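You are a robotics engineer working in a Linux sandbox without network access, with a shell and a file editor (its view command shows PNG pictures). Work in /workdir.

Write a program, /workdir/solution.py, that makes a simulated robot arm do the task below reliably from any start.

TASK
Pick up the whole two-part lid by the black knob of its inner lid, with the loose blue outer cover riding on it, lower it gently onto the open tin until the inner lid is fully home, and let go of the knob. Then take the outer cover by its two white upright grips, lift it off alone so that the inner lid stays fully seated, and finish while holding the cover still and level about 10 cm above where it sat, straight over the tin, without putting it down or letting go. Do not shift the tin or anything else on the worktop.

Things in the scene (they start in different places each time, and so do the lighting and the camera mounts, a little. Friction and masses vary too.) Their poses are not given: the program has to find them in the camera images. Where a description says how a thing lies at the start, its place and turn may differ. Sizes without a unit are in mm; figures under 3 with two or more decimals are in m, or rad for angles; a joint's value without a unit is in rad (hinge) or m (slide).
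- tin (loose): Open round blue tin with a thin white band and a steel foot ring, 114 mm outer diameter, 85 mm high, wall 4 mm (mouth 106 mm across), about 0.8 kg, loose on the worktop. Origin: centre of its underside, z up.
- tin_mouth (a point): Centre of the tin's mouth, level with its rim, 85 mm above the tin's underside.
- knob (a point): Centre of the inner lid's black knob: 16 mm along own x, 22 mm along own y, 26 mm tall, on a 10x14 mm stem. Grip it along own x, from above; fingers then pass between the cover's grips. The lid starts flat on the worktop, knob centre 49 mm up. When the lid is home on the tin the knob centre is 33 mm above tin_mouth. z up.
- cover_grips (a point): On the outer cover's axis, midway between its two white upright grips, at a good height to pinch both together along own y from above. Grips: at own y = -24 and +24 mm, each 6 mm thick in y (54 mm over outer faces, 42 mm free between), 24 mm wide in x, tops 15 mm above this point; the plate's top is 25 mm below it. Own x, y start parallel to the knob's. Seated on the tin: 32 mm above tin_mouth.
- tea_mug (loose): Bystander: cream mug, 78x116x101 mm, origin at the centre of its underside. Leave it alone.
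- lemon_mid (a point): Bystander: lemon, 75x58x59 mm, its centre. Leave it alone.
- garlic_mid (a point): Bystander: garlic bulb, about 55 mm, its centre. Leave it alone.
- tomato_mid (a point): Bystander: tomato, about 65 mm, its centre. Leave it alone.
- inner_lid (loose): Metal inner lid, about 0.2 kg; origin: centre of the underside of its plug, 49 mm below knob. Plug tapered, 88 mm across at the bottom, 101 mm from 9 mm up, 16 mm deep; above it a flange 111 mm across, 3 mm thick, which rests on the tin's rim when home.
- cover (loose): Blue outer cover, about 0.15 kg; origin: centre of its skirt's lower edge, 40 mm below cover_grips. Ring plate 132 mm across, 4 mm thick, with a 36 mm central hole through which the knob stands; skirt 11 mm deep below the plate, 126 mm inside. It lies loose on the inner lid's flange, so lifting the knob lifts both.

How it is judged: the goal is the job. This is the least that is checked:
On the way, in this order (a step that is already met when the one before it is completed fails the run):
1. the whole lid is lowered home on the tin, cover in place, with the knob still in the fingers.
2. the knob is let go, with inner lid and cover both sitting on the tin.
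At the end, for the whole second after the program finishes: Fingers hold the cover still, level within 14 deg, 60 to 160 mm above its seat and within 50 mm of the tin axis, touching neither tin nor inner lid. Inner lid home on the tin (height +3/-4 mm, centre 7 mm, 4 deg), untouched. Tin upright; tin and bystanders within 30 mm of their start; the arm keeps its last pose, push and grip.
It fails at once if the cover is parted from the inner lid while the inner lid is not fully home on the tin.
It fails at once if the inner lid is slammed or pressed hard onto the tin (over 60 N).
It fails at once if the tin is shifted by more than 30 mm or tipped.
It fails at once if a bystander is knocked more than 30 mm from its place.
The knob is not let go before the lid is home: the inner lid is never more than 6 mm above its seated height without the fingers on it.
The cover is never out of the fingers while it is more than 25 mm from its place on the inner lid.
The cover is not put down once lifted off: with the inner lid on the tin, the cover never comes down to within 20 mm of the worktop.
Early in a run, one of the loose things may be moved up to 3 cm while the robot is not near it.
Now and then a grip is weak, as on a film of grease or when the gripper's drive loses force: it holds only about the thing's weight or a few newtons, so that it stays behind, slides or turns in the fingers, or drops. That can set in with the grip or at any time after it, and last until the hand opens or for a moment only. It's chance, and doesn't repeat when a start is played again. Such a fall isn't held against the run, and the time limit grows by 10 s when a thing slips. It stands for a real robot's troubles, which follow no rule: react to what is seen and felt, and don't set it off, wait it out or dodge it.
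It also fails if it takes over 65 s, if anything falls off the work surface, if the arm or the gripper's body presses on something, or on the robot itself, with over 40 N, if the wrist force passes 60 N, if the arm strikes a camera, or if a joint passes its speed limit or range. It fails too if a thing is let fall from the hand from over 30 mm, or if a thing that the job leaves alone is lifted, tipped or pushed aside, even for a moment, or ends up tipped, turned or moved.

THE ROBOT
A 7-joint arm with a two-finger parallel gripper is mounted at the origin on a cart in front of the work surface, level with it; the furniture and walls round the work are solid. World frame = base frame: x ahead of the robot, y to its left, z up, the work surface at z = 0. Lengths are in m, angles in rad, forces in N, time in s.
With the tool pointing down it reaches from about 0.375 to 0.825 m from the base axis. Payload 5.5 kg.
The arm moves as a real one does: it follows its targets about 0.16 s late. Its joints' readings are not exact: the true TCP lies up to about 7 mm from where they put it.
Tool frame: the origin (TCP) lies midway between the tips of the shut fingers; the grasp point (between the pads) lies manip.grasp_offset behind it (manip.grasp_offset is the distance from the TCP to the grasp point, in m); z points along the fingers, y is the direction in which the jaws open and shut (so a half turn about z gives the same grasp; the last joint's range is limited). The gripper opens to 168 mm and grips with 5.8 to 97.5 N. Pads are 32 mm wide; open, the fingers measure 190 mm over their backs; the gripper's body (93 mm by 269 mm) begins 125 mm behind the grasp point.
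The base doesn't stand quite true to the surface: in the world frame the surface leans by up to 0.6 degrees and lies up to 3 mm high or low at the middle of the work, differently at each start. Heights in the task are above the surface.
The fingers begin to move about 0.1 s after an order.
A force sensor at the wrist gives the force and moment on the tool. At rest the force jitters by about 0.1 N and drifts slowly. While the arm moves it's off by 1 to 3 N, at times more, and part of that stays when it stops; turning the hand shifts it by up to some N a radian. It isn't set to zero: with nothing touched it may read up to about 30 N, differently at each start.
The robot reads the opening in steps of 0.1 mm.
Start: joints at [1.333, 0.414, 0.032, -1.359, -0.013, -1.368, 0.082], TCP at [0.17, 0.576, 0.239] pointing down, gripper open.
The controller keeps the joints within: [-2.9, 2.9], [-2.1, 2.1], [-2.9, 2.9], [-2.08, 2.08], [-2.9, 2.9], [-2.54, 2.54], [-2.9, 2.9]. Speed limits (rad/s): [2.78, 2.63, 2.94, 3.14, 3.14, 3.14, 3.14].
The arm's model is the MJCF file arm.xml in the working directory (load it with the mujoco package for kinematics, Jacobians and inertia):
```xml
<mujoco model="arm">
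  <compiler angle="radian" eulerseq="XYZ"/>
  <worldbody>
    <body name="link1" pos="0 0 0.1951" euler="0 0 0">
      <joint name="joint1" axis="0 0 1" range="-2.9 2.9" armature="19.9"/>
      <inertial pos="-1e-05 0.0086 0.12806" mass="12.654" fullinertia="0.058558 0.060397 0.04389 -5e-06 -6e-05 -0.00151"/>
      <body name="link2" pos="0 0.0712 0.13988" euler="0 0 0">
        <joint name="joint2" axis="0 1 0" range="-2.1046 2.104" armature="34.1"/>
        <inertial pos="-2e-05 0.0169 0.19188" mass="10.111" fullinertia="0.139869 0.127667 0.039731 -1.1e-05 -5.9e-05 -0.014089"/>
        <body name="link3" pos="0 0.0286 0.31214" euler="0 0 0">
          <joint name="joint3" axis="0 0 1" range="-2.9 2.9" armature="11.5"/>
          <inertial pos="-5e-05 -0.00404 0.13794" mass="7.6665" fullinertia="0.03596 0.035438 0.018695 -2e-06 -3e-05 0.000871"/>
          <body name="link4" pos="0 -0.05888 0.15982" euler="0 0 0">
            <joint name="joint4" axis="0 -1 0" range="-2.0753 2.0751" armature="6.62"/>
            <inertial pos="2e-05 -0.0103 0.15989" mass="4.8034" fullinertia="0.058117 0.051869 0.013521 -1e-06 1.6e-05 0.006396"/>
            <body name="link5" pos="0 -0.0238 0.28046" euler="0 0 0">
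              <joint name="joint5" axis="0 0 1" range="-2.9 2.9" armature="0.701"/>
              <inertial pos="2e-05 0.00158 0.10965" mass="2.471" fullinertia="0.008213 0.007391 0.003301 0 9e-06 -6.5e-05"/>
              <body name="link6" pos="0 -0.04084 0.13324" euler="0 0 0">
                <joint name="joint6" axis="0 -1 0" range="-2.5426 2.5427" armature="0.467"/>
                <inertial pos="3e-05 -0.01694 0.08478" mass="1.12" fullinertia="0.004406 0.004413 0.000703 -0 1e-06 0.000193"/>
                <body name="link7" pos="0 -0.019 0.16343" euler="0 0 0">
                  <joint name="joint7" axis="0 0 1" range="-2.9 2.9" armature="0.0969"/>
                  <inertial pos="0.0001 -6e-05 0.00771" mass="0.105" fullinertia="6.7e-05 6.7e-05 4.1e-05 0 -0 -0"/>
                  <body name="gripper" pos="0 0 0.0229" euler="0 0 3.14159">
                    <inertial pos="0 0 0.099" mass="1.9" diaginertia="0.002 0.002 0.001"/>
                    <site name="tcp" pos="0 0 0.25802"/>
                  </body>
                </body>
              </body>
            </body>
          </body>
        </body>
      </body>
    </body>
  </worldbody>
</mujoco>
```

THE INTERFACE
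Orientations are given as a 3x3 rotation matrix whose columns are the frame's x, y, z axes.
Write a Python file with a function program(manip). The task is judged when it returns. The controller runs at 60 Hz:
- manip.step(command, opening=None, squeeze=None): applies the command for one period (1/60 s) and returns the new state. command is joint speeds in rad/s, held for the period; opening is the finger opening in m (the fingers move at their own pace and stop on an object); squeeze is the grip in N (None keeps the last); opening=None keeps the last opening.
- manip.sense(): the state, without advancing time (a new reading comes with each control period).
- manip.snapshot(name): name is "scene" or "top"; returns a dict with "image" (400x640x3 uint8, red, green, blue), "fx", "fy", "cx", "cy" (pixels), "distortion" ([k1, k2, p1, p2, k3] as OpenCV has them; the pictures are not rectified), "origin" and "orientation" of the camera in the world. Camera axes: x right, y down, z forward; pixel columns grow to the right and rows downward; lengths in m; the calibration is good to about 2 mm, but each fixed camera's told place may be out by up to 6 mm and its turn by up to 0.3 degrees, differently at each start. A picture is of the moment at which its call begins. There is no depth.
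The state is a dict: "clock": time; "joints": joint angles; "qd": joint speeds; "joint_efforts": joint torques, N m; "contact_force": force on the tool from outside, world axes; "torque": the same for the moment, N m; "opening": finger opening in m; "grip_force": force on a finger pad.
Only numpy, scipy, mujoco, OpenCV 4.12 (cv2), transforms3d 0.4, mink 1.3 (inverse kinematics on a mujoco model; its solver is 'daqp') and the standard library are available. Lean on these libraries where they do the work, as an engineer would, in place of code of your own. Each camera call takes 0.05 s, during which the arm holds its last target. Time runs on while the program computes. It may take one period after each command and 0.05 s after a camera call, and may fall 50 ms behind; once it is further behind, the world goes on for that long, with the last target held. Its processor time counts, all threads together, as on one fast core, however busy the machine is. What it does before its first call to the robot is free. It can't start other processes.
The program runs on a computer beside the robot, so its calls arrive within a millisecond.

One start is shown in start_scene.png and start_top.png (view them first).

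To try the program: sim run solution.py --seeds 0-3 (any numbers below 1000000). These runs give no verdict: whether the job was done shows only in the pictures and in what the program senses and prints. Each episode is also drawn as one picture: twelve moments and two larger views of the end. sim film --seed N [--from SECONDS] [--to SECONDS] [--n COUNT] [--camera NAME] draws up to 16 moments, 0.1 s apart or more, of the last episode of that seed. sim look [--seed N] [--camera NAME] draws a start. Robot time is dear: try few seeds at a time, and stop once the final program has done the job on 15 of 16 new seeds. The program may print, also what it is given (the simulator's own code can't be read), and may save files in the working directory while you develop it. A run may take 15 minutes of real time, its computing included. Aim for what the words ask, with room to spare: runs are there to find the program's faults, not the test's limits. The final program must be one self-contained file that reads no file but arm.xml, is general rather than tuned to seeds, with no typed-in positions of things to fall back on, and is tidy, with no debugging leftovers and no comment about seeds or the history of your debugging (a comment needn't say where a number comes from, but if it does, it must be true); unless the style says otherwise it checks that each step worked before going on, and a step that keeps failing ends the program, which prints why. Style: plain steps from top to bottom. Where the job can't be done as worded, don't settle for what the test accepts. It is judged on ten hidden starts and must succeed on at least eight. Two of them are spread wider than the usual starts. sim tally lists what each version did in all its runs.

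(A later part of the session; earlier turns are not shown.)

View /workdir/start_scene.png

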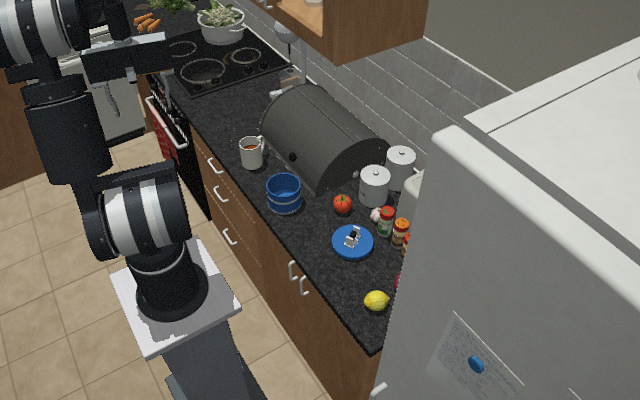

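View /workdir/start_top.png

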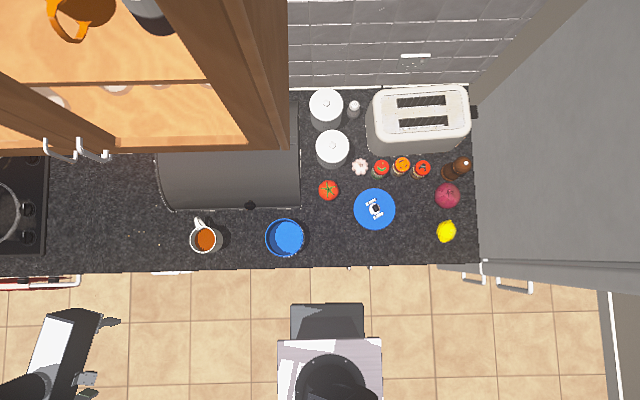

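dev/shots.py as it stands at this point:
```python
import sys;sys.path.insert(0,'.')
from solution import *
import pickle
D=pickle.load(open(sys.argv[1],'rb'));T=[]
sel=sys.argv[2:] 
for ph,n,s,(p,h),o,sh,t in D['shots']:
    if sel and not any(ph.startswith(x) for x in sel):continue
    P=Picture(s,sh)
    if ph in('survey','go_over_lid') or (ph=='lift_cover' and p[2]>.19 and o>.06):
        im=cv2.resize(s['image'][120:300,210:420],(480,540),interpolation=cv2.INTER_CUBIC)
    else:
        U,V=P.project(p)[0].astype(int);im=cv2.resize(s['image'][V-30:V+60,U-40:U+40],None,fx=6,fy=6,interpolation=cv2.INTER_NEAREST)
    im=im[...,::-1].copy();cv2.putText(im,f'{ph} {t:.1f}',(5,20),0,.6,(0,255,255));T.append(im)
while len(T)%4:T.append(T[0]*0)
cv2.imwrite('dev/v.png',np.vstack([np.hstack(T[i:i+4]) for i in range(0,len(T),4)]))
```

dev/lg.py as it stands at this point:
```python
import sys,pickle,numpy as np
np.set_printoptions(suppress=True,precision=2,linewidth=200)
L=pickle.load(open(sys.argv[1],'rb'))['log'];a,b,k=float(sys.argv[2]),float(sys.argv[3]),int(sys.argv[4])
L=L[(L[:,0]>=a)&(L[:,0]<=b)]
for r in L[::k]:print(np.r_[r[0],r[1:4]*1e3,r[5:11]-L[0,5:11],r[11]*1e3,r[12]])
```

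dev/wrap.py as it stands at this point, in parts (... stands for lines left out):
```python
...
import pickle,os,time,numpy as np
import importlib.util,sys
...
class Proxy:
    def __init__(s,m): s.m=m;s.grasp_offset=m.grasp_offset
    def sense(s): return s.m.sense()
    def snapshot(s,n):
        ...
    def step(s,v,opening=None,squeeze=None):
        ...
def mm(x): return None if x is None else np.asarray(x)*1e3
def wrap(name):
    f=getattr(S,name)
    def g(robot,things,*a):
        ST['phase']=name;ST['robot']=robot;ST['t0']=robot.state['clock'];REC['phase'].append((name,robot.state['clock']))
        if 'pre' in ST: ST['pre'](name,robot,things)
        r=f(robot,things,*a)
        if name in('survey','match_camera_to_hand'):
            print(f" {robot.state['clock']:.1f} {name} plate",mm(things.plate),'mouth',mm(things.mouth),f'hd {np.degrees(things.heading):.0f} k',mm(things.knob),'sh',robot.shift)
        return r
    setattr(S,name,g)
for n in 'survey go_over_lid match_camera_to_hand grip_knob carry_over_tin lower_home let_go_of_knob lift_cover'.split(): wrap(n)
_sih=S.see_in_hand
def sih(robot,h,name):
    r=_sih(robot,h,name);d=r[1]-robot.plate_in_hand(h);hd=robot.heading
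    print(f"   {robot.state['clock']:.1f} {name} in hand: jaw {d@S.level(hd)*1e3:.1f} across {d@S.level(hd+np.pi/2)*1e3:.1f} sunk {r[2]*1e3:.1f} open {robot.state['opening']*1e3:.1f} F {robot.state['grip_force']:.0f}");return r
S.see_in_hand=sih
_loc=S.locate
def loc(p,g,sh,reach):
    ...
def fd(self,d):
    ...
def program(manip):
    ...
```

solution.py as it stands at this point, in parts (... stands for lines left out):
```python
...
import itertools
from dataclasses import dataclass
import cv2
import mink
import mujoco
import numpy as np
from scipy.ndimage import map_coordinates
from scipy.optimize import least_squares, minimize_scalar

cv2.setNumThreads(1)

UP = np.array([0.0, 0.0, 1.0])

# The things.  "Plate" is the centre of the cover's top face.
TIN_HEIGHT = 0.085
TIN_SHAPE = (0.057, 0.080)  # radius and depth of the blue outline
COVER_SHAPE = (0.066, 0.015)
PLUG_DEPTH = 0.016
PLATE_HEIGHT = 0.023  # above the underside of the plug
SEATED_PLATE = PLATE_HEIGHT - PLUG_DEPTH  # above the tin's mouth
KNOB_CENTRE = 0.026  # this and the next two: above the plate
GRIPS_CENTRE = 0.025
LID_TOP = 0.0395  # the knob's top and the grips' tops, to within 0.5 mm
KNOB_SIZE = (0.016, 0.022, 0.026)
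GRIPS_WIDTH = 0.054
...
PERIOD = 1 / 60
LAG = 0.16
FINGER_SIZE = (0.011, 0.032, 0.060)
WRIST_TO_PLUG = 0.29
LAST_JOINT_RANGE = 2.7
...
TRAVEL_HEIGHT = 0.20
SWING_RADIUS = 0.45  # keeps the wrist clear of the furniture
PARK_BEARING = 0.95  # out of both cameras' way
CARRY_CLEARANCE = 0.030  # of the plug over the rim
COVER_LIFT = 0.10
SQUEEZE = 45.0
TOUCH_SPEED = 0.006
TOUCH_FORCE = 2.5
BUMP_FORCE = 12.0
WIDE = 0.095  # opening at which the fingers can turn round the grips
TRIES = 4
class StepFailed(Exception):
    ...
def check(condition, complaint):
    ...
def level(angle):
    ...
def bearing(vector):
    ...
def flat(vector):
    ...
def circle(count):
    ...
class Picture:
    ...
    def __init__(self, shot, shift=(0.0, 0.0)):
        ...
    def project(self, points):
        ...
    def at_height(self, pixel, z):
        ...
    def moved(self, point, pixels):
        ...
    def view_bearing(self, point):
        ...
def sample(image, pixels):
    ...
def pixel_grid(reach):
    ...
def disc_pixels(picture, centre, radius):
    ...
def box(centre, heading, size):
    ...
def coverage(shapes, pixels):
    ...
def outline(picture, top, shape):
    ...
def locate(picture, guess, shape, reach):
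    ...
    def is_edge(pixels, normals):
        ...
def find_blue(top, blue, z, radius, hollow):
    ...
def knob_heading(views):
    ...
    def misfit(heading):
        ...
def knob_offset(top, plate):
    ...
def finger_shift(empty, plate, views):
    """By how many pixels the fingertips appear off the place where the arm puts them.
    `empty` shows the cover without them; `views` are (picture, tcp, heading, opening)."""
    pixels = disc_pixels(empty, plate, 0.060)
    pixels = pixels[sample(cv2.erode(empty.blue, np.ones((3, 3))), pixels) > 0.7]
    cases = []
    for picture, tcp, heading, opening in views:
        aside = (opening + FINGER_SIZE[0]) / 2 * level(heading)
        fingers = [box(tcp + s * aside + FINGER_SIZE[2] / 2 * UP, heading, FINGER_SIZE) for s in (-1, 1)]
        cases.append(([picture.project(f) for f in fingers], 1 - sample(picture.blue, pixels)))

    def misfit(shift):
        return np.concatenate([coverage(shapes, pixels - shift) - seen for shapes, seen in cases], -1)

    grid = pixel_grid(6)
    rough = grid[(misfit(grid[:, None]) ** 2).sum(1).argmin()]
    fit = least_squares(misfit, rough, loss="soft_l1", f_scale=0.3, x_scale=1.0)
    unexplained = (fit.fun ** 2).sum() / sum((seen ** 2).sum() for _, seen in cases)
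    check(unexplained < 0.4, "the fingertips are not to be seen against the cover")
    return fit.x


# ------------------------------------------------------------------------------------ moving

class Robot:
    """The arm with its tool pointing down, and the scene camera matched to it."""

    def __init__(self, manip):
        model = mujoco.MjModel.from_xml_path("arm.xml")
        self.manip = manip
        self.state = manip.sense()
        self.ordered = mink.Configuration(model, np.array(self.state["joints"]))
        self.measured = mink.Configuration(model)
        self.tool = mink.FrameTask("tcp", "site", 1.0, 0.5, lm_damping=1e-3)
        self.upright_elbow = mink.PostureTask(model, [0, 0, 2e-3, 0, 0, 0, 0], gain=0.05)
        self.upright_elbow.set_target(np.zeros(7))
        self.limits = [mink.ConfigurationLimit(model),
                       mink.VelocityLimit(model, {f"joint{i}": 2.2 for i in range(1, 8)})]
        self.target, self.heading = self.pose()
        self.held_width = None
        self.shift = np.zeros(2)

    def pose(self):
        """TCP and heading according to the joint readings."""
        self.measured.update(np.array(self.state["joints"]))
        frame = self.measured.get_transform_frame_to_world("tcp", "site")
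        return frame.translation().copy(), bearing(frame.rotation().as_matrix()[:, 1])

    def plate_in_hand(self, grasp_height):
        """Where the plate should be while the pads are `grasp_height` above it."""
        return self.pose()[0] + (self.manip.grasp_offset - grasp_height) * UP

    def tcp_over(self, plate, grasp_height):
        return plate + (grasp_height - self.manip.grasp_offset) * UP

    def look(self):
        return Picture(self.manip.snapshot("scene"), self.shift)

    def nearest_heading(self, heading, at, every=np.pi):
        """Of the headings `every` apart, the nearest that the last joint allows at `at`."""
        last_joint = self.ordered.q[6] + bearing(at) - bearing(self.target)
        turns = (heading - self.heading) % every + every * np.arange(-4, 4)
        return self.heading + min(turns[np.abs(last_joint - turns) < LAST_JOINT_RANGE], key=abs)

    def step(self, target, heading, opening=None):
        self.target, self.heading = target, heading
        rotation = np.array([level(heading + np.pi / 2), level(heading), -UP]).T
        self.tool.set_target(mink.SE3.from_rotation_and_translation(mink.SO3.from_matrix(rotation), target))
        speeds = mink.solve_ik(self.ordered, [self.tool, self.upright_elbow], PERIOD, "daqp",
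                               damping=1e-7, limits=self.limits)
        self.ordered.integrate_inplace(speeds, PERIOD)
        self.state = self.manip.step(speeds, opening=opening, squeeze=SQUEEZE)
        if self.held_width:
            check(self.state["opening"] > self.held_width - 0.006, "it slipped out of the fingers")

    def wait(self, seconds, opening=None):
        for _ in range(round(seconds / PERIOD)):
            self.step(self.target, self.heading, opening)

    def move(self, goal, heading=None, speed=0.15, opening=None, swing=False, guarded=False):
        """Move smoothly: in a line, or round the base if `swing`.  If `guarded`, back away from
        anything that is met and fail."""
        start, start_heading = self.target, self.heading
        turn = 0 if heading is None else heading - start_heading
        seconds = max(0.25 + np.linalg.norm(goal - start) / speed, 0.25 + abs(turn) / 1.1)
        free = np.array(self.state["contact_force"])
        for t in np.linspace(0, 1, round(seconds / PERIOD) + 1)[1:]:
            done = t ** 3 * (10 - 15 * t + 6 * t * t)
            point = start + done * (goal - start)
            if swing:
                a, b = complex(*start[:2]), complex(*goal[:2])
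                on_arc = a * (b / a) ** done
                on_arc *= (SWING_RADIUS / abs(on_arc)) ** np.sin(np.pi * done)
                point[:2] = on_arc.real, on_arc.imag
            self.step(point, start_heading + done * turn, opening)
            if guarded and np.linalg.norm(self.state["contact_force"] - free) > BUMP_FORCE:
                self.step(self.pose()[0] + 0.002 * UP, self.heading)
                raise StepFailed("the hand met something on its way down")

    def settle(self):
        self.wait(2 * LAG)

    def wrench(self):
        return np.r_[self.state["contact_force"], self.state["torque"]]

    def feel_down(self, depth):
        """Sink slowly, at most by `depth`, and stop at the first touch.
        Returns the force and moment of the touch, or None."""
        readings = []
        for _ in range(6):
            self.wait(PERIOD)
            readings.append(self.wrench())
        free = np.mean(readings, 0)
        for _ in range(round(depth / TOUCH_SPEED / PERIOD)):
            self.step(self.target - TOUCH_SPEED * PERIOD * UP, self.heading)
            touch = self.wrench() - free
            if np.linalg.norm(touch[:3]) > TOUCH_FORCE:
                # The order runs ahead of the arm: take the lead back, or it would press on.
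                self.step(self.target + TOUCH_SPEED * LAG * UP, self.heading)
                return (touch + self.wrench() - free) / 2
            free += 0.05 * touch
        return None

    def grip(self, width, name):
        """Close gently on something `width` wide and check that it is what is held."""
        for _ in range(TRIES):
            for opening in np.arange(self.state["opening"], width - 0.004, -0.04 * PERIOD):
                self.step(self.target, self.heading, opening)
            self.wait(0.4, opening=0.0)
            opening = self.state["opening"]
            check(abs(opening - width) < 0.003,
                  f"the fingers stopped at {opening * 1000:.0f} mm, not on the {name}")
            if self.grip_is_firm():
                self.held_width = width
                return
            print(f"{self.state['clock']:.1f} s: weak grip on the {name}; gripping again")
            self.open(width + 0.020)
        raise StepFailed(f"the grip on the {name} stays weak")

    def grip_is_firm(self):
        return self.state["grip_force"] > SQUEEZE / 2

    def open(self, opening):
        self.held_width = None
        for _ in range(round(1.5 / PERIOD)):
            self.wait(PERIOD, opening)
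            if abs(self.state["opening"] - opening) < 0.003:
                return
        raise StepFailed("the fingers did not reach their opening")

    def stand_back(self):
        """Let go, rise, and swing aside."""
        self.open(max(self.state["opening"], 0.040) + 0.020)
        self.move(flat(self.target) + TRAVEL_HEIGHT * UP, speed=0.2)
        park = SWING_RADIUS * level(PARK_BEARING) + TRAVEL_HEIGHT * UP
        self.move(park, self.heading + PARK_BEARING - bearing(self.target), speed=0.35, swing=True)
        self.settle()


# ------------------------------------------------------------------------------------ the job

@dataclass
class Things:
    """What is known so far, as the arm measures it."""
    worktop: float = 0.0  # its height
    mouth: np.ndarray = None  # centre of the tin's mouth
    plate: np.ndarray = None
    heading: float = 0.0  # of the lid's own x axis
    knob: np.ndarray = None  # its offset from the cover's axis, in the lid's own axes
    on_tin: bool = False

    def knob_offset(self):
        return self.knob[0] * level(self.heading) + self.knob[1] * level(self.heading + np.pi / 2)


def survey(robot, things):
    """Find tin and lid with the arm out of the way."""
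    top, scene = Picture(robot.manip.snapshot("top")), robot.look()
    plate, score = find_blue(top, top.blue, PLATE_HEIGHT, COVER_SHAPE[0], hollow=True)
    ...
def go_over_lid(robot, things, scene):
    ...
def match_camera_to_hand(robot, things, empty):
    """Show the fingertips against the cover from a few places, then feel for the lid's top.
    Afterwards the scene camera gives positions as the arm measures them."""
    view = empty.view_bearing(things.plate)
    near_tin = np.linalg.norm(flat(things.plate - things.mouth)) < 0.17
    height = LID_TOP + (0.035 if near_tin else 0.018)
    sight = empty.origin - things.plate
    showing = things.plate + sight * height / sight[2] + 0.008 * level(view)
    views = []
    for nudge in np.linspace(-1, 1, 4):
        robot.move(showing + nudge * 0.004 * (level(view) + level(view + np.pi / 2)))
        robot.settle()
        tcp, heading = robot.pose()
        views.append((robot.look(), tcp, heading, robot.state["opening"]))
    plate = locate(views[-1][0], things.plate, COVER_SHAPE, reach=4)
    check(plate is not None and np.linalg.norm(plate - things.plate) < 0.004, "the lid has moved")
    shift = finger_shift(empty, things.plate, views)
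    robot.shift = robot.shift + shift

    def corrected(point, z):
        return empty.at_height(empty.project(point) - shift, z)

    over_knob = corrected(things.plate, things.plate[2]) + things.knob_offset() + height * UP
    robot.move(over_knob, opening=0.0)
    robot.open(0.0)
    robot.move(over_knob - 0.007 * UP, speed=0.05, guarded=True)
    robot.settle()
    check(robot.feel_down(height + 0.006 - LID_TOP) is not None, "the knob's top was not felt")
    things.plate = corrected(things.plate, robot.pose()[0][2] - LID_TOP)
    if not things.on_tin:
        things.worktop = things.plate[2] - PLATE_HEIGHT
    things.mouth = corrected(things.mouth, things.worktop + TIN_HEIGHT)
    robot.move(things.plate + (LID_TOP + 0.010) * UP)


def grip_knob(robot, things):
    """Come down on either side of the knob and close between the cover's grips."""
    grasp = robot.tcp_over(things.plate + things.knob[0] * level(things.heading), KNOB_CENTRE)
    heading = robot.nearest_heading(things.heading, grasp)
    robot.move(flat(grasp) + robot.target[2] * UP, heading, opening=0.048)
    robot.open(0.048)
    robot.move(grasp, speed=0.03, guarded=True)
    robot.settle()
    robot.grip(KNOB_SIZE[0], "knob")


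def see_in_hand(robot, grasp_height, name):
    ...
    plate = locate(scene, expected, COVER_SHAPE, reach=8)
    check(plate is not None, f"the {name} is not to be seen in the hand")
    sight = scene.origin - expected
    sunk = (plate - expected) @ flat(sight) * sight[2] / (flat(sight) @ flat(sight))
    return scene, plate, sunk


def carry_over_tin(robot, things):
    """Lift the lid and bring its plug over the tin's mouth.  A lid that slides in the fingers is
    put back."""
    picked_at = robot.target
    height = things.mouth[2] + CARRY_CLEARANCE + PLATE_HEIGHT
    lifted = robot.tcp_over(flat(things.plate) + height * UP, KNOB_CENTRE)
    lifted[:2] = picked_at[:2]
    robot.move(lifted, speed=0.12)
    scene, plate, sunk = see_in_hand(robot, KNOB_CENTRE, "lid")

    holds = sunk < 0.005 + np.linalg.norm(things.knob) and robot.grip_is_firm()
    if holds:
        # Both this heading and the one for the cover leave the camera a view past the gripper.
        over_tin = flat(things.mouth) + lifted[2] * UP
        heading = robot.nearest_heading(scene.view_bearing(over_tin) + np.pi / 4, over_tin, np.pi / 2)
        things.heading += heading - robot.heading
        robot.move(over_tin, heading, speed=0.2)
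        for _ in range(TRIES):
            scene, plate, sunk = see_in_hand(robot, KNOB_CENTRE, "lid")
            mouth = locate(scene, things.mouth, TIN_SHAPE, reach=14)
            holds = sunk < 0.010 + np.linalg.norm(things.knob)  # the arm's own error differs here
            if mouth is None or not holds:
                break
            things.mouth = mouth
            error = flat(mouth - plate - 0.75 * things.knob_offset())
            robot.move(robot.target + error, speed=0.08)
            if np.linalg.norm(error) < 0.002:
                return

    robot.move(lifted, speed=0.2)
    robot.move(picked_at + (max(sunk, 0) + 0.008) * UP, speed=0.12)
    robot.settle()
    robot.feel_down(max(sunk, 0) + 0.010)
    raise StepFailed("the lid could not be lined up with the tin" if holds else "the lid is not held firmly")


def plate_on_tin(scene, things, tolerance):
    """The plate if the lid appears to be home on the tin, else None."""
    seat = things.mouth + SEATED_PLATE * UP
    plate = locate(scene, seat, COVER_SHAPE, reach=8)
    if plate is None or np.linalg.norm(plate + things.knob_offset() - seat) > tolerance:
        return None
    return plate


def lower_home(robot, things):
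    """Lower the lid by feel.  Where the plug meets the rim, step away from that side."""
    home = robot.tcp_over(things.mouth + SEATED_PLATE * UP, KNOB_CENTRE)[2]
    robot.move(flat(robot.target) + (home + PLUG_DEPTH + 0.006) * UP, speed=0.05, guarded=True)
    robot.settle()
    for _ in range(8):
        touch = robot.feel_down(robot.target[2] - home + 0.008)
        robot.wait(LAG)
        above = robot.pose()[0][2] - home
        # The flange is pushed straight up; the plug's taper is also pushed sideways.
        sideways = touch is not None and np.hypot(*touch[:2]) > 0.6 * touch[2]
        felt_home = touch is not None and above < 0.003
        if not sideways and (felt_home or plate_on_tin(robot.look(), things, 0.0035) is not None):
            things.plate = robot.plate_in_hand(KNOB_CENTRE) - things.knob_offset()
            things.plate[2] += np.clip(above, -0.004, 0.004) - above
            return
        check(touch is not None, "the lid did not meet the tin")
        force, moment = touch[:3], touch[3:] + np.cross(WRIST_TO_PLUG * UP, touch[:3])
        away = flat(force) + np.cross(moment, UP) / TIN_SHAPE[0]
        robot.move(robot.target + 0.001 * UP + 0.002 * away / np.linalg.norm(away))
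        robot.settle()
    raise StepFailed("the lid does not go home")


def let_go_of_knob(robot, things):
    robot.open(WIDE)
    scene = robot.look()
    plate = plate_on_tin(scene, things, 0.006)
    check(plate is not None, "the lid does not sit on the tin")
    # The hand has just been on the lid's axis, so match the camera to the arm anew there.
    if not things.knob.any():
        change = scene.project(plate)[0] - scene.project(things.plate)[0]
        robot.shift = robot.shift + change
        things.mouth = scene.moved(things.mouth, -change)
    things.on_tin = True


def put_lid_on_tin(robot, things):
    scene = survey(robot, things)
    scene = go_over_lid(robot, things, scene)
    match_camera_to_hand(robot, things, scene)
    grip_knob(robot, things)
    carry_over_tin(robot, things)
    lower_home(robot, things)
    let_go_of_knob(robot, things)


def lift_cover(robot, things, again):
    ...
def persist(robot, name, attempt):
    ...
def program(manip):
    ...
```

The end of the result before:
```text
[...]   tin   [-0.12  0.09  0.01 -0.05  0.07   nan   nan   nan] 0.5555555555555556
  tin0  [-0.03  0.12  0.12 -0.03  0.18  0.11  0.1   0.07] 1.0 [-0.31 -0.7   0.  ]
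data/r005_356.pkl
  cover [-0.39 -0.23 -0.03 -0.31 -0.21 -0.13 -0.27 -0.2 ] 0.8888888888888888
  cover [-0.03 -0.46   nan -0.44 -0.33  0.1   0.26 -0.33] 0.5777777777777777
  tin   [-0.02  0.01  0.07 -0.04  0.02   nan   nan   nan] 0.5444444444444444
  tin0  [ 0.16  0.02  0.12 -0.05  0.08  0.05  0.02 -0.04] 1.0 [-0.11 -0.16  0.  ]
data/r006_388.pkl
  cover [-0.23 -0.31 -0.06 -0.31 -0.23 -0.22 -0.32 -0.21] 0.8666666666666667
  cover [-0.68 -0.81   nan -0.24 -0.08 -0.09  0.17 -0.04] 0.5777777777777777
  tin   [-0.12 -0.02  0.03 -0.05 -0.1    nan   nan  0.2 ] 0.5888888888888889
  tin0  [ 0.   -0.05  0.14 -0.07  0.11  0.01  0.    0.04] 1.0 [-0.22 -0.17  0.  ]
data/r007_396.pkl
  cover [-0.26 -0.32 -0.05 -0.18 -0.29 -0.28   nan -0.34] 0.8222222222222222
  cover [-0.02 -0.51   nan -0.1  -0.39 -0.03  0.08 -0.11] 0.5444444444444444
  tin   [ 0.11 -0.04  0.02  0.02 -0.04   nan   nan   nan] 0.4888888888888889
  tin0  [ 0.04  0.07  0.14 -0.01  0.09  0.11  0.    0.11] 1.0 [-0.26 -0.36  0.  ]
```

```bash
cd /workdir; cat > dev/ed2.py <<'E'
s=open('solution.py').read()
def R(a,b):
    global s
    assert s.count(a)==1,a
    s=s.replace(a,b)
R("""TIN_SHAPE = (0.057, 0.080)  # radius and depth of the blue outline
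COVER_SHAPE = (0.066, 0.015)""","""TIN_SHAPE = (0.057, 0.080)  # radius and depth of the blue outline, as it shows in the pictures
COVER_SHAPE = (0.0654, 0.015)""")
R("TRIES = 4","TRIES = 5")
R('''            print(f"{self.state['clock']:.1f} s: weak grip on the {name}; gripping again")''','''            self.say(f"weak grip on the {name}; gripping again")''')
R('''    def pose(self):''','''    def say(self, text):
        print(f"{self.state['clock']:.1f} s: {text}")

    def pose(self):''')
R('''    def grip(self, width, name):''','''    def put_back(self, picked_at, slide):
        """Set down what is held where it was picked up.  It hangs about `slide` too low."""
        slide = max(slide, 0)
        self.move(flat(picked_at) + self.target[2] * UP, speed=0.2)
        self.move(picked_at + (slide + 0.007) * UP, speed=0.1)
        self.settle()
        self.feel_down(slide + 0.010)
        self.open(self.held_width + 0.024)

    def grip(self, width, name):''')
a=s.index("def carry_over_tin");b=s.index("def plate_on_tin")
s=s[:a]+'''def carry_over_tin(robot, things):
    """Lift the lid and bring its plug over the tin's mouth.  Returns whether it got there; a lid
    that is not held firmly is put back instead."""
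    picked_at = robot.target
    off_centre = np.linalg.norm(things.knob)
    height = robot.tcp_over(things.mouth + (CARRY_CLEARANCE + PLATE_HEIGHT) * UP, KNOB_CENTRE)[2]
    robot.move(flat(picked_at) + height * UP, speed=0.12)
    scene, plate, sunk = see_in_hand(robot, KNOB_CENTRE, "lid")

    if sunk < 0.005 + off_centre and robot.grip_is_firm():
        # Both this heading and the one for the cover leave the camera a view past the gripper.
        over_tin = flat(things.mouth) + height * UP
        heading = robot.nearest_heading(scene.view_bearing(over_tin) + np.pi / 4, over_tin, np.pi / 2)
        things.heading += heading - robot.heading
        robot.move(over_tin, heading, speed=0.2)
        for _ in range(TRIES):
            scene, plate, sunk = see_in_hand(robot, KNOB_CENTRE, "lid")
            mouth = locate(scene, things.mouth, TIN_SHAPE, reach=14)
            if mouth is None or sunk > 0.010 + off_centre:  # the arm's own error differs here
                break
            things.mouth = mouth
            error = flat(mouth - plate - 0.75 * things.knob_offset())
            robot.move(robot.target + error, speed=0.08)
            if np.linalg.norm(error) < 0.002:
                return True

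    robot.say("the lid is not held firmly or cannot be lined up; putting it back")
    robot.put_back(picked_at, sunk)
    things.plate = flat(picked_at - things.knob_across_jaws()) + things.plate[2] * UP
    return False


'''+s[b:]
R('''    def knob_offset(self):
        return self.knob[0] * level(self.heading) + self.knob[1] * level(self.heading + np.pi / 2)
''','''    def knob_across_jaws(self):
        return self.knob[0] * level(self.heading)

    def knob_offset(self):
        return self.knob_across_jaws() + self.knob[1] * level(self.heading + np.pi / 2)
''')
R("things.plate + things.knob[0] * level(things.heading), KNOB","things.plate + things.knob_across_jaws(), KNOB")
R("robot.plate_in_hand(KNOB_CENTRE) - things.knob_offset()","robot.plate_in_hand(KNOB_CENTRE) - things.knob_across_jaws()")
a=s.index("    # The hand has just been");
s=s[:a]+'''    # The hand has just been on the lid, so match the camera to the arm anew there.
    change = scene.project(plate)[0] - scene.project(things.plate)[0]
    robot.shift = robot.shift + change
    things.mouth = scene.moved(things.mouth, -change)


def return_to_cover(robot, things):
    """Find the cover again after it was lost, and come over it."""
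    survey(robot, things)
    check(things.on_tin, "the cover is not on the tin")
    above = flat(things.plate) + TRAVEL_HEIGHT * UP
    heading = robot.nearest_heading(things.heading + np.pi / 2, above)
    robot.move(above, heading, speed=0.35, opening=WIDE, swing=True)
    robot.move(things.plate + (LID_TOP + 0.015) * UP)


def grip_cover(robot, things):
    """Turn the open fingers to the outer faces of the grips and pinch."""
    grasp = robot.tcp_over(things.plate, GRIPS_CENTRE)
    robot.move(flat(grasp) + robot.target[2] * UP, robot.nearest_heading(things.heading + np.pi / 2, grasp))
    robot.settle()
    robot.move(grasp, speed=0.03, opening=GRIPS_WIDTH + 0.024, guarded=True)
    robot.settle()
    robot.grip(GRIPS_WIDTH, "cover's grips")


def raise_cover(robot, things):
    """Lift the cover straight up.  Returns whether it hangs firm and still; if not, it is put
    back on the inner lid."""
    _, _, sunk_before = see_in_hand(robot, GRIPS_CENTRE, "cover")
    # Bring the hole round the knob before rising, so that the cover cannot catch under it.
    centred = robot.target + things.knob_offset()
    robot.move(centred + 0.002 * UP, speed=0.03)
    robot.move(centred + COVER_LIFT * UP, speed=0.07)
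    _, _, sunk = see_in_hand(robot, GRIPS_CENTRE, "cover")
    _, _, sunk_later = see_in_hand(robot, GRIPS_CENTRE, "cover")
    if sunk_later - sunk_before < 0.006 and sunk_later - sunk < 0.0012 and robot.grip_is_firm():
        return True

    robot.say("the cover is not held firmly; putting it back")
    robot.put_back(centred, sunk_later - sunk_before)
    things.plate, things.knob = things.plate + things.knob_offset(), np.zeros(2)
    return False


def put_lid_on_tin(robot, things, again):
    scene = survey(robot, things)
    scene = go_over_lid(robot, things, scene)
    match_camera_to_hand(robot, things, scene)
    for _ in range(TRIES):
        grip_knob(robot, things)
        if carry_over_tin(robot, things):
            lower_home(robot, things)
            let_go_of_knob(robot, things)
            return
    raise StepFailed("the lid could not be brought over the tin")


def take_cover_off(robot, things, again):
    if again:
        return_to_cover(robot, things)
    for _ in range(TRIES):
        grip_cover(robot, things)
        if raise_cover(robot, things):
            return
    raise StepFailed("the cover keeps sliding in the fingers")


def program(manip):
    robot, things = Robot(manip), Things()
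    for name, part in (("put the lid on the tin", put_lid_on_tin), ("take the cover off", take_cover_off)):
        for attempt in range(TRIES):
            try:
                if attempt:
                    robot.stand_back()
                part(robot, things, again=attempt > 0)
                robot.say(f"{name}: done")
                break
            except StepFailed as failure:
                robot.say(f"{name}: {failure}")
        else:
            robot.say(f"giving up: could not {name} in {TRIES} tries")
            return
'''
open('solution.py','w').write(s)
w=open('dev/wrap.py').read().replace("let_go_of_knob lift_cover'","let_go_of_knob grip_cover raise_cover'")
open('dev/wrap.py','w').write(w)
E
python dev/ed2.py
cat > dev/mkdrop.py <<'E'
import sys
base=open('dev/wrap.py').read()
def mk(name,events):
    open(f'dev/{name}.py','w').write(base+f'''
EV={events}
def hook(o,q):
    r=ST['robot'];t=r.state['clock']
    if 'until' in ST:
        if t<ST['until']: return ST['w'],q
        del ST['until'];return 0.0,q
    if EV and ST['phase']==EV[0][0] and t-ST['t0']>EV[0][1] and r.held_width:
        e=EV.pop(0);ST['until']=t+e[2];ST['w']=r.held_width+.0015;print('INJECT',e,round(t,1),mm(r.target));return ST['w'],q
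    return o,q
ST['hook']=hook
''')
mk('dropA',[('carry_over_tin',2.2,.3),('raise_cover',2.3,.3)])
mk('dropB',[('lower_home',0.1,.3),('raise_cover',1.4,.3)])
E
python dev/mkdrop.py; sed -i 's/ph==.lift_cover. and/ph=="x" and/' dev/shots.py; sim run dev/dropA.py --seeds 2; sim run dev/dropB.py --seeds 3
```

```text
seed 2: stopped at 65.00 s: out of time (65.0 s, 0.05 s of it while the program computed)
  peaks (forces smoothed over 0.04 s; joint_speed as a share of its limit): {'wrist_N': 21.12, 'joint_speed': 0.42}
  printed:
     0.0 survey plate [440.4 188.8  23. ] mouth [ 496.1 -218.6   85. ] hd 6 k [0. 0.] sh [0. 0.]
       8.7 feel 9.2/24 z 64.7 (array([-1.4,  0.1, 11.7]), array([ 8.5, 45.9,  0. ]))
     9.0 match_camera_to_hand plate [444.8 182.8  25.2] mouth [ 499.4 -223.2   87.2] hd 6 k [0. 0.] sh [-1.9 -0. ]
       14.3 lid in hand: jaw -0.5 across -1.2 sunk 1.1 open 15.7 F 45
    INJECT ('carry_over_tin', 2.2, 0.3) 15.0 [452.5 125.6 154.7]
    15.5 s: put the lid on the tin: it slipped out of the fingers
     18.2 survey plate [491.9 124.   25.2] mouth [ 499.5 -223.2   87.2] hd 172 k [0. 0.] sh [-1.9 -0. ]
       26.7 feel 8.0/24 z 68.0 (array([-0. ,  0.5,  3. ]), array([23.2, -0.8, -0.8]))
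     27.0 match_camera_to_hand plate [491.2 121.2  28.5] mouth [ 498.5 -225.5   90.5] hd 172 k [0. 0.] sh [-2.1  0. ]
    30.7 s: put the lid on the tin: the fingers stopped at 20 mm, not on the knob
     33.6 survey plate [493.1 120.5  28.5] mouth [ 498.5 -225.5   90.5] hd 169 k [0. 0.] sh [-2.1  0. ]
       42.7 feel 14.9/24 z 64.5 (array([-1.1, -0. ,  7.9]), array([12.6, 27. ,  0.9]))
     43.0 match_camera_to_hand plate [495.1 123.9  25. ] mouth [ 500.5 -223.2   87. ] hd 169 k [0. 0.] sh [-2.1  0.1]
    46.6 s: put the lid on the tin: the fingers stopped at 20 mm, not on the knob
     49.6 survey plate [495.4 123.5  25. ] mouth [ 500.4 -223.2   87. ] hd 167 k [0. 0.] sh [-2.1  0.1]
       57.5 feel 7.8/24 z 68.0 (array([-0.3,  0.7,  3. ]), array([16.3,  5.9,  0.7]))
     57.9 match_camera_to_hand plate [494.  121.   28.5] mouth [ 498.5 -225.4   90.5] hd 167 k [0. 0.] sh [-2.1  0. ]
    61.5 s: put the lid on the tin: the fingers stopped at 19 mm, not on the knob
     64.4 survey plate [491.5 119.6  28.5] mouth [ 498.5 -225.4   90.5] hd 167 k [0. 0.] sh [-2.1  0. ]
    data/r008_502.pkl
seed 2 drawn, picture: /workdir/pics/film_22_2.png
1 run
seed 3: ran (65.1 s)
  peaks (forces smoothed over 0.04 s; joint_speed as a share of its limit): {'wrist_N': 40.8, 'joint_speed': 0.54}
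  printed:
     0.0 survey plate [433.5 127.8  23. ] mouth [ 504.4 -119.    85. ] hd 134 k [0. 0.] sh [0. 0.]
       9.4 feel 12.7/24 z 61.1 (array([-1.2,  0.1,  7.2]), array([ 3.6, 20.5,  0.2]))
     9.7 match_camera_to_hand plate [439.8 137.6  21.6] mouth [ 511.1 -110.7   83.6] hd 134 k [0. 0.] sh [-0.2  2.3]
       14.8 lid in hand: jaw 1.1 across -1.5 sunk 1.6 open 15.7 F 45
       16.7 lid in hand: jaw -0.9 across -1.1 sunk 0.2 open 15.7 F 45
         loc carry_over_tin 0.057 [ 0.2 -0.2]
       17.4 lid in hand: jaw -0.8 across -1.2 sunk 0.3 open 15.7 F 45
         loc carry_over_tin 0.057 [-0.2  0. ]
    INJECT ('lower_home', 0.1, 0.3) 17.8 [ 512.2 -111.5  150.3]
    18.3 s: put the lid on the tin: it slipped out of the fingers
     21.4 survey plate [ 518.2 -138.3   90.6] mouth [ 511.2 -110.9   83.6] hd 96 k [0. 0.] sh [-0.2  2.3]
       33.1 feel 28.0/41 z 130.4 (array([-0.5,  0.7,  6.1]), array([13. , 13.3,  0.1]))
     33.5 match_camera_to_hand plate [ 518.8 -141.3   90.9] mouth [ 512.5 -113.3   83.6] hd 96 k [0. 0.] sh [-1.  2.]
       38.4 lid in hand: jaw 1.1 across -0.7 sunk 1.4 open 15.7 F 45
       39.2 lid in hand: jaw 1.7 across -0.6 sunk 1.7 open 15.7 F 45
         loc carry_over_tin 0.057 [  4.9 -26.8]
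       40.1 lid in hand: jaw 1.0 across -0.6 sunk 1.3 open 15.7 F 45
         loc carry_over_tin 0.057 [ 0.1 -0.3]
       45.4 feel 21.8/30 z 105.7 (array([-1.6,  0.6, 15.5]), array([29.1, 57.2, -0.1]))
         loc let_go_of_knob 0.0654 [0.8 1.2]
    46.1 s: put the lid on the tin: done
       50.1 cover in hand: jaw -0.6 across -0.5 sunk -0.9 open 53.8 F 45
    INJECT ('raise_cover', 1.4, 0.3) 51.2 [ 518.  -139.2  147.4]
    51.7 s: take the cover off: it slipped out of the fingers
     54.5 survey plate [ 514.8 -140.2   90.6] mouth [ 517.5 -139.9   83.6] hd 97 k [0. 0.] sh [-0.9  2.1]
       61.0 cover in hand: jaw -0.8 across 0.4 sunk -0.3 open 53.8 F 45
       63.4 cover in hand: jaw -0.6 across 0.6 sunk -0.1 open 53.8 F 45
       63.8 cover in hand: jaw -0.6 across 0.7 sunk 0.1 open 53.8 F 45
    63.8 s: take the cover off: done
    data/r009_521.pkl
seed 3 drawn, picture: /workdir/pics/film_23_3.png
1 run
```

```bash
cd /workdir; python dev/shots.py data/r008_502.pkl survey match; cp dev/v.png dev/v1.png; cat > dev/z.py <<'E'
import sys;sys.path.insert(0,'.')
from solution import *
import pickle
T=[]
for f in sys.argv[1:]:
  D=pickle.load(open(f,'rb'))
  for ph,n,s,(p,h),o,sh,t in D['shots']:
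    if n!='top':continue
    P=Picture(s);c,_=find_blue(P,P.blue,.023,.066,True);U,V=P.project(c)[0].astype(int)
    im=cv2.resize(s['image'][V-25:V+25,U-25:U+25],None,fx=9,fy=9,interpolation=cv2.INTER_CUBIC)[...,::-1].copy();cv2.putText(im,f'{t:.1f}',(5,20),0,.6,(0,255,255));T.append(im)
while len(T)%4:T.append(T[0]*0)
cv2.imwrite('dev/v.png',np.vstack([np.hstack(T[i:i+4]) for i in range(0,len(T),4)]))
E
python dev/z.py data/r008_502.pkl data/r009_521.pkl; sim film --seed 3 --from 17.7 --to 19.2 --n 12; python dev/lg.py data/r009_521.pkl 17.7 19.2 3
```

View /workdir/dev/v.png

```text
picture: /workdir/pics/part_0_3.png
[  17.7   512.24 -111.51  151.07    0.      0.      0.      0.      0.      0.     15.75   44.98]
[  17.75  512.24 -111.51  151.     -0.07   -0.12    0.08   -0.01    0.      0.01   15.75   44.98]
[  17.8   512.24 -111.51  150.58   -0.15   -0.      0.19   -0.      0.01    0.     15.75   44.98]
[  17.85  512.24 -111.51  149.59   -0.11    0.12    0.2    -0.      0.     -0.     15.75   44.98]
[  17.9   512.24 -111.51  147.98   -0.18   -0.15    0.07   -0.01    0.      0.     15.75   44.98]
[  17.95  512.24 -111.51  145.76   -0.36   -0.04    3.3    -0.02    0.04    0.01   16.89    0.  ]
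[  18.    512.24 -111.51  143.07   -0.97   -0.06    3.71   -0.01    0.13    0.01   17.27    0.  ]
[  18.05  512.24 -111.51  140.09   -0.22   -0.52    4.04   -0.03   -0.     -0.01   17.4     0.  ]
[  18.1   512.24 -111.51  137.04   -0.5    -0.27    4.04   -0.02   -0.03    0.     17.53    0.  ]
[  18.15  512.24 -111.51  134.13    0.31   -1.01    3.7    -0.02    0.      0.     17.53    0.  ]
[  18.2   512.24 -111.51  131.58    0.02   -0.75    3.35   -0.      0.03    0.     17.53    0.  ]
[  18.25  512.24 -111.51  129.55    0.12   -0.07    2.84   -0.02    0.03   -0.     12.7     0.  ]
[  18.3   512.24 -111.51  128.55    0.05    0.43    3.04   -0.01    0.02    0.01    5.08    0.  ]
[  18.35  512.24 -111.51  128.55   -0.07    0.11    2.85   -0.02    0.01    0.      1.78    0.  ]
[  18.4   512.24 -111.51  128.55   -0.54   -0.17    2.57    0.01    0.02    0.01    1.65    0.  ]
[  18.45  512.24 -111.51  128.55   -7.64   22.04   55.84    5.47    1.89   -0.07    8.13   26.64]
[  18.5   512.24 -111.51  128.55   -3.98   15.44   42.3     3.51    1.02   -0.04   17.53   19.25]
[  18.55  512.24 -111.51  128.55   -3.21   14.19   41.6     3.1     0.8    -0.04   27.94   19.19]
[  18.6   512.24 -111.51  128.55   -2.97   13.19   39.85    2.7     0.64   -0.04   38.73   18.28]
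[  18.65  512.24 -111.51  128.55   -2.61   12.51   38.05    2.39    0.52   -0.03   49.66   17.38]
[  18.7   512.24 -111.51  128.55   -2.72   12.18   37.1     2.18    0.5    -0.03   56.26   17.02]
[  18.75  512.24 -111.51  128.66   -2.76   11.86   36.85    2.18    0.51   -0.03   58.67   16.88]
[  18.8   512.24 -111.51  130.08   -2.51   11.94   36.74    2.2     0.41   -0.02   59.44   16.77]
[  18.85  512.24 -111.51  134.01   -2.37   11.78   36.57    2.19    0.4    -0.02   59.69   16.73]
[  18.9   512.24 -111.51  140.73   -2.27   11.78   36.65    2.19    0.39   -0.02   59.82   16.7 ]
[  18.95  512.24 -111.51  149.87    1.51    1.08    3.07    0.27   -0.27    0.04   59.94    0.63]
[  19.    512.24 -111.51  160.56   -0.73   -0.4     0.69   -0.03    0.05    0.     59.94    0.  ]
[  19.05  512.24 -111.51  171.65   -1.36    0.05    0.77   -0.02    0.12    0.     59.94    0.  ]
[  19.1   512.24 -111.51  181.95   -1.04   -0.31    1.27   -0.02    0.05    0.01   59.94    0.  ]
[  19.15  512.24 -111.51  190.36    0.29   -0.02    2.02   -0.01    0.      0.01   59.94    0.  ]
[  19.2   512.24 -111.51  196.16    0.33   -0.53    3.17   -0.01    0.      0.     59.94    0.  ]
```

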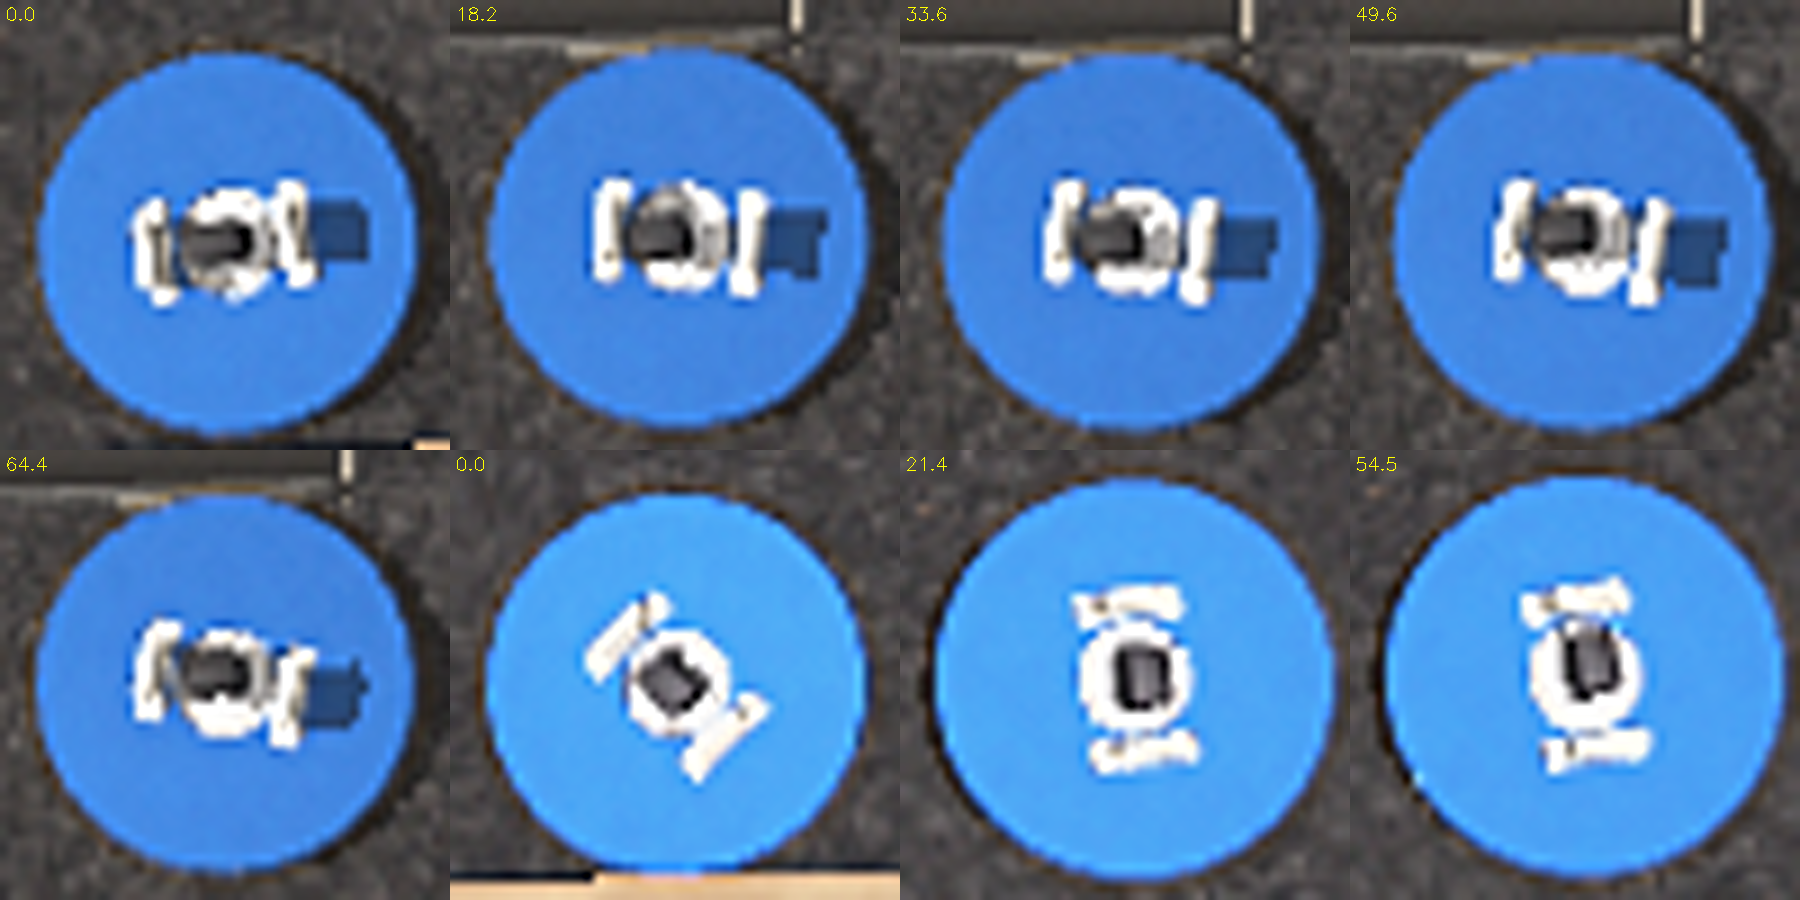

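```bash
cd /workdir; cat > dev/ed3.py <<'E'
s=open('solution.py').read()
def R(a,b):
    global s
    assert s.count(a)==1,a
    s=s.replace(a,b)
R("""        self.held_width = None
        self.shift""","""        self.held_width = None
        self.picked_at = None
        self.shift""")
R('''    def step(self, target, heading, opening=None):
        self.target''','''    def order(self, target, heading, opening=None):
        """One control period towards a pose."""
        self.target''')
R('''        if self.held_width:
            check(self.state["opening"] > self.held_width - 0.006, "it slipped out of the fingers")
''','''
    def recoil(self):
        """Stop at once, a little above where the hand is."""
        here = self.pose()[0] + 0.004 * UP
        for _ in range(round(2 * LAG / PERIOD)):
            self.order(self.target * [1, 1, 0] + here[2] * UP, self.heading)

    def holds_something(self):
        return self.held_width is not None and self.state["opening"] > self.held_width - 0.006

    def step(self, target, heading, opening=None):
        """Like `order`, but stop and fail if what is held gets away."""
        self.order(target, heading, opening)
        if self.held_width and (self.state["grip_force"] < 0.5 or not self.holds_something()):
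            self.recoil()
            raise StepFailed("it slipped in the fingers")
''')
R('''        here = self.pose()[0] + 0.004 * UP
        for _ in range(round(2 * LAG / PERIOD)):
            self.order(self.target * [1, 1, 0] + here[2] * UP, self.heading)
''','''        stop = flat(self.target) + (self.pose()[0][2] + 0.004) * UP
        for _ in range(round(2 * LAG / PERIOD)):
            self.order(stop, self.heading)
''')
R('"""Stop at once, a little above where the hand is."""','"""Stop, and back up a little from the height the hand has reached."""')
R('''                self.step(self.pose()[0] + 0.002 * UP, self.heading)
''','''                self.recoil()
''')
R('''    def put_back(self, picked_at, slide):
        """Set down what is held where it was picked up.  It hangs about `slide` too low."""
        slide = max(slide, 0)
        self.move(flat(picked_at) + self.target[2] * UP, speed=0.2)
        self.move(picked_at + (slide + 0.007) * UP, speed=0.1)
        self.settle()
        self.feel_down(slide + 0.010)
''','''    def put_back(self, slide):
        """Set down what is held where it was picked up.  It hangs at most about `slide` too low."""
        near = self.picked_at + (max(slide, 0) + 0.007) * UP
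        if np.linalg.norm(flat(self.target - near)) > 0.015:
            clear = (TIN_HEIGHT + CARRY_CLEARANCE + PLATE_HEIGHT + KNOB_CENTRE) * UP
            self.move(flat(self.target) + clear, speed=0.1)
            self.move(flat(near) + clear, speed=0.2)
        self.move(near, speed=0.1)
        self.settle()
        self.feel_down(near[2] - self.picked_at[2] + 0.003)
''')
R('''            check(abs(opening - width) < 0.003,
                  f"the fingers stopped at {opening * 1000:.0f} mm, not on the {name}")
''','''            check(-0.003 < opening - width < 0.006,  # a thing gripped a little askew is wider
                  f"the fingers stopped at {opening * 1000:.0f} mm, not on the {name}")
''')
R("                self.held_width = width\n","                self.held_width, self.picked_at = width, self.target\n")
R('''        """Let go, rise, and swing aside."""
''','''        """Put down anything still held, open, rise, and swing aside."""
        if self.holds_something():
            self.put_back(slide=0.018)
''')
R("""    picked_at = robot.target
    off_centre""","""    off_centre""")
R("robot.move(flat(picked_at) + height * UP, speed=0.12)","robot.move(flat(robot.target) + height * UP, speed=0.12)")
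R("robot.put_back(picked_at, sunk)","robot.put_back(sunk)")
R("flat(picked_at - things","flat(robot.picked_at - things")
R("""    worktop: float = 0.0  # its height
""","""    worktop: float = 0.0  # its height
    worktop_felt: bool = False
""")
R("""    on_tin: bool = False
""","""    on_tin: bool = False
    seated_knob: np.ndarray = None  # the knob's axis, once the lid is home
""")
R("""    if not things.on_tin:
        things.worktop = things.plate[2] - PLATE_HEIGHT
""","""    if not things.worktop_felt:
        things.worktop, things.worktop_felt = things.plate[2] - PLATE_HEIGHT, True
""")
R("""    over_knob = corrected(things.plate, things.plate[2]) + things.knob_offset() + height * UP
    robot.move(over_knob, opening=0.0)
    robot.open(0.0)
    robot.move(over_knob - 0.007 * UP, speed=0.05, guarded=True)
    robot.settle()
    check(robot.feel_down(height + 0.006 - LID_TOP) is not None, "the knob's top was not felt")
""","""    knob_top = corrected(things.plate, things.plate[2]) + things.knob_offset() + LID_TOP * UP
    margin = 0.020 if things.on_tin else 0.011  # a lid that fell onto the tin may sit high
    robot.move(flat(knob_top) + robot.target[2] * UP, opening=0.0)
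    robot.open(0.0)
    robot.move(knob_top + margin * UP, speed=0.05, guarded=True)
    robot.settle()
    check(robot.feel_down(margin + 0.013) is not None, "the knob's top was not felt")
""")
R("(home + PLUG_DEPTH + 0.006) * UP, speed=0.05","(home + PLUG_DEPTH + 0.006) * UP, speed=0.035")
R("""            things.plate[2] += np.clip(above, -0.004, 0.004) - above
""","""            things.plate[2] += np.clip(above, -0.004, 0.004) - above
            things.seated_knob = flat(things.plate + things.knob_offset())
""")
R("""    centred = robot.target + things.knob_offset()
""","""    centred = robot.picked_at = things.seated_knob + robot.target[2] * UP
""")
R("""    robot.put_back(centred, sunk_later - sunk_before)
    things.plate, things.knob = things.plate + things.knob_offset(), np.zeros(2)
""","""    robot.put_back(sunk_later - sunk_before)
    things.plate = things.seated_knob + things.plate[2] * UP
""")
R('''    def open(self, opening):
        self.held_width = None
''','''    def open(self, opening):
        """Let go of anything held and bring the fingers to `opening`."""
        self.held_width = None
''')
open('solution.py','w').write(s)
E
python dev/ed3.py; sim run dev/dropA.py --seeds 2; sim run dev/dropB.py --seeds 3
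```

```text
seed 2: ran (64.07 s)
  peaks (forces smoothed over 0.04 s; joint_speed as a share of its limit): {'wrist_N': 21.12, 'joint_speed': 0.54}
  printed:
     0.0 survey plate [440.4 188.8  23. ] mouth [ 496.1 -218.6   85. ] hd 6 k [0. 0.] sh [0. 0.]
       8.6 feel 9.2/24 z 64.7 (array([-1.5,  0. , 11.4]), array([ 8.4, 45.9,  0. ]))
     8.9 match_camera_to_hand plate [444.8 182.9  25.2] mouth [ 499.4 -223.2   87.2] hd 6 k [0. 0.] sh [-1.9 -0. ]
       14.3 lid in hand: jaw -0.5 across -1.3 sunk 1.2 open 15.7 F 45
    INJECT ('carry_over_tin', 2.2, 0.3) 15.0 [452.5 125.7 154.7]
    15.4 s: put the lid on the tin: it slipped in the fingers
    15.7 s: put the lid on the tin: it slipped in the fingers
     18.1 survey plate [488.3 122.2  25.2] mouth [ 499.5 -223.2   87.2] hd -3 k [0. 0.] sh [-1.9 -0. ]
       26.9 feel 11.6/24 z 64.4 (array([-1.4,  0.2, 10.3]), array([14.2, 37.3,  0.7]))
     27.3 match_camera_to_hand plate [489.  122.   24.9] mouth [ 500.1 -223.5   87.2] hd -3 k [0. 0.] sh [-2.1 -0. ]
       32.5 lid in hand: jaw -1.0 across -0.9 sunk 1.1 open 17.3 F 45
       34.9 lid in hand: jaw -4.1 across 2.0 sunk 1.7 open 17.3 F 45
         loc carry_over_tin 0.057 [0.6 0.4]
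       35.6 lid in hand: jaw -4.5 across 1.9 sunk 2.2 open 17.3 F 45
         loc carry_over_tin 0.057 [ 0.  -0.1]
       40.2 feel 16.9/30 z 114.2 (array([-1. , -1.7,  2. ]), array([-38.7,  27.7,   0.7]))
       42.6 feel 8.2/14 z 106.9 (array([-0.7,  0.3,  3.6]), array([ 1.8,  6. , -0.6]))
         loc let_go_of_knob 0.0654 [-1. -3.]
    43.3 s: put the lid on the tin: done
       47.4 cover in hand: jaw 1.5 across -0.6 sunk 1.8 open 53.8 F 45
    INJECT ('raise_cover', 2.3, 0.3) 49.3 [ 504.9 -226.9  205.8]
    49.8 s: take the cover off: it slipped in the fingers
    50.1 s: take the cover off: it slipped in the fingers
     53.3 survey plate [ 503.7 -229.8   94.2] mouth [ 504.9 -225.1   87.2] hd 3 k [0. 0.] sh [-3.6  0.3]
       60.0 cover in hand: jaw 2.2 across -0.5 sunk 2.3 open 53.8 F 45
       62.4 cover in hand: jaw 2.8 across -0.6 sunk 2.7 open 53.8 F 45
       62.7 cover in hand: jaw 2.9 across -0.4 sunk 2.7 open 53.8 F 45
    62.7 s: take the cover off: done
    data/r010_605.pkl
seed 2 drawn, picture: /workdir/pics/film_24_2.png
1 run
seed 3: stopped at 65.00 s: out of time (65.0 s)
  peaks (forces smoothed over 0.04 s; joint_speed as a share of its limit): {'wrist_N': 20.55, 'joint_speed': 0.54}
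  printed:
     0.0 survey plate [433.5 127.8  23. ] mouth [ 504.4 -119.    85. ] hd 134 k [0. 0.] sh [0. 0.]
       9.4 feel 12.7/24 z 61.1 (array([-1.2,  0.1,  7.2]), array([ 3.6, 20.5,  0.2]))
     9.7 match_camera_to_hand plate [439.8 137.6  21.6] mouth [ 511.1 -110.7   83.6] hd 134 k [0. 0.] sh [-0.2  2.3]
       14.8 lid in hand: jaw 1.0 across -1.5 sunk 1.6 open 15.7 F 45
       16.7 lid in hand: jaw -0.9 across -1.1 sunk 0.2 open 15.7 F 45
         loc carry_over_tin 0.057 [ 0.2 -0.2]
       17.4 lid in hand: jaw -0.8 across -1.2 sunk 0.3 open 15.7 F 45
         loc carry_over_tin 0.057 [-0.2  0. ]
    INJECT ('lower_home', 0.1, 0.3) 17.8 [ 512.2 -111.5  150.7]
    18.2 s: put the lid on the tin: it slipped in the fingers
    18.6 s: put the lid on the tin: it slipped in the fingers
     21.6 survey plate [ 514.  -111.3   90.6] mouth [ 511.2 -110.9   83.6] hd 95 k [0. 0.] sh [-0.2  2.3]
       32.1 feel 20.0/33 z 130.4 (array([-0.7,  0.7,  7.3]), array([12.8, 18.8,  0.5]))
     32.4 match_camera_to_hand plate [ 514.3 -114.4   90.9] mouth [ 512.3 -113.1   83.6] hd 95 k [0. 0.] sh [-0.9  2. ]
       37.4 lid in hand: jaw 1.7 across -0.8 sunk 1.9 open 15.7 F 45
       38.0 lid in hand: jaw 1.7 across -0.7 sunk 1.9 open 15.7 F 45
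         loc carry_over_tin 0.057 [ 0.5 -0.4]
       38.7 lid in hand: jaw 1.9 across -1.0 sunk 2.2 open 15.7 F 45
         loc carry_over_tin 0.057 [0.  0.1]
       42.9 feel 14.1/30 z 113.3 (array([-1.2, -1.7,  1.9]), array([-46.8,  31.4,  -0.2]))
       45.3 feel 8.6/17 z 105.7 (array([-1.1, -0.1, 12.4]), array([11.6, 37.4,  1.2]))
         loc let_go_of_knob 0.0654 [ 0.8 -0.3]
    46.0 s: put the lid on the tin: done
    49.8 s: weak grip on the cover's grips; gripping again
       51.3 cover in hand: jaw 0.2 across -0.1 sunk 0.1 open 53.8 F 45
    INJECT ('raise_cover', 1.4, 0.3) 52.4 [ 513.  -112.8  147.4]
    52.8 s: take the cover off: it slipped in the fingers
    53.1 s: take the cover off: it slipped in the fingers
     56.2 survey plate [ 509.3 -111.4   90.6] mouth [ 512.5 -112.1   83.6] hd 97 k [0. 0.] sh [-0.6  2.3]
       62.6 cover in hand: jaw -0.6 across 0.4 sunk -0.2 open 53.8 F 45
    data/r011_625.pkl
seed 3 drawn, picture: /workdir/pics/film_25_3.png
1 run
```

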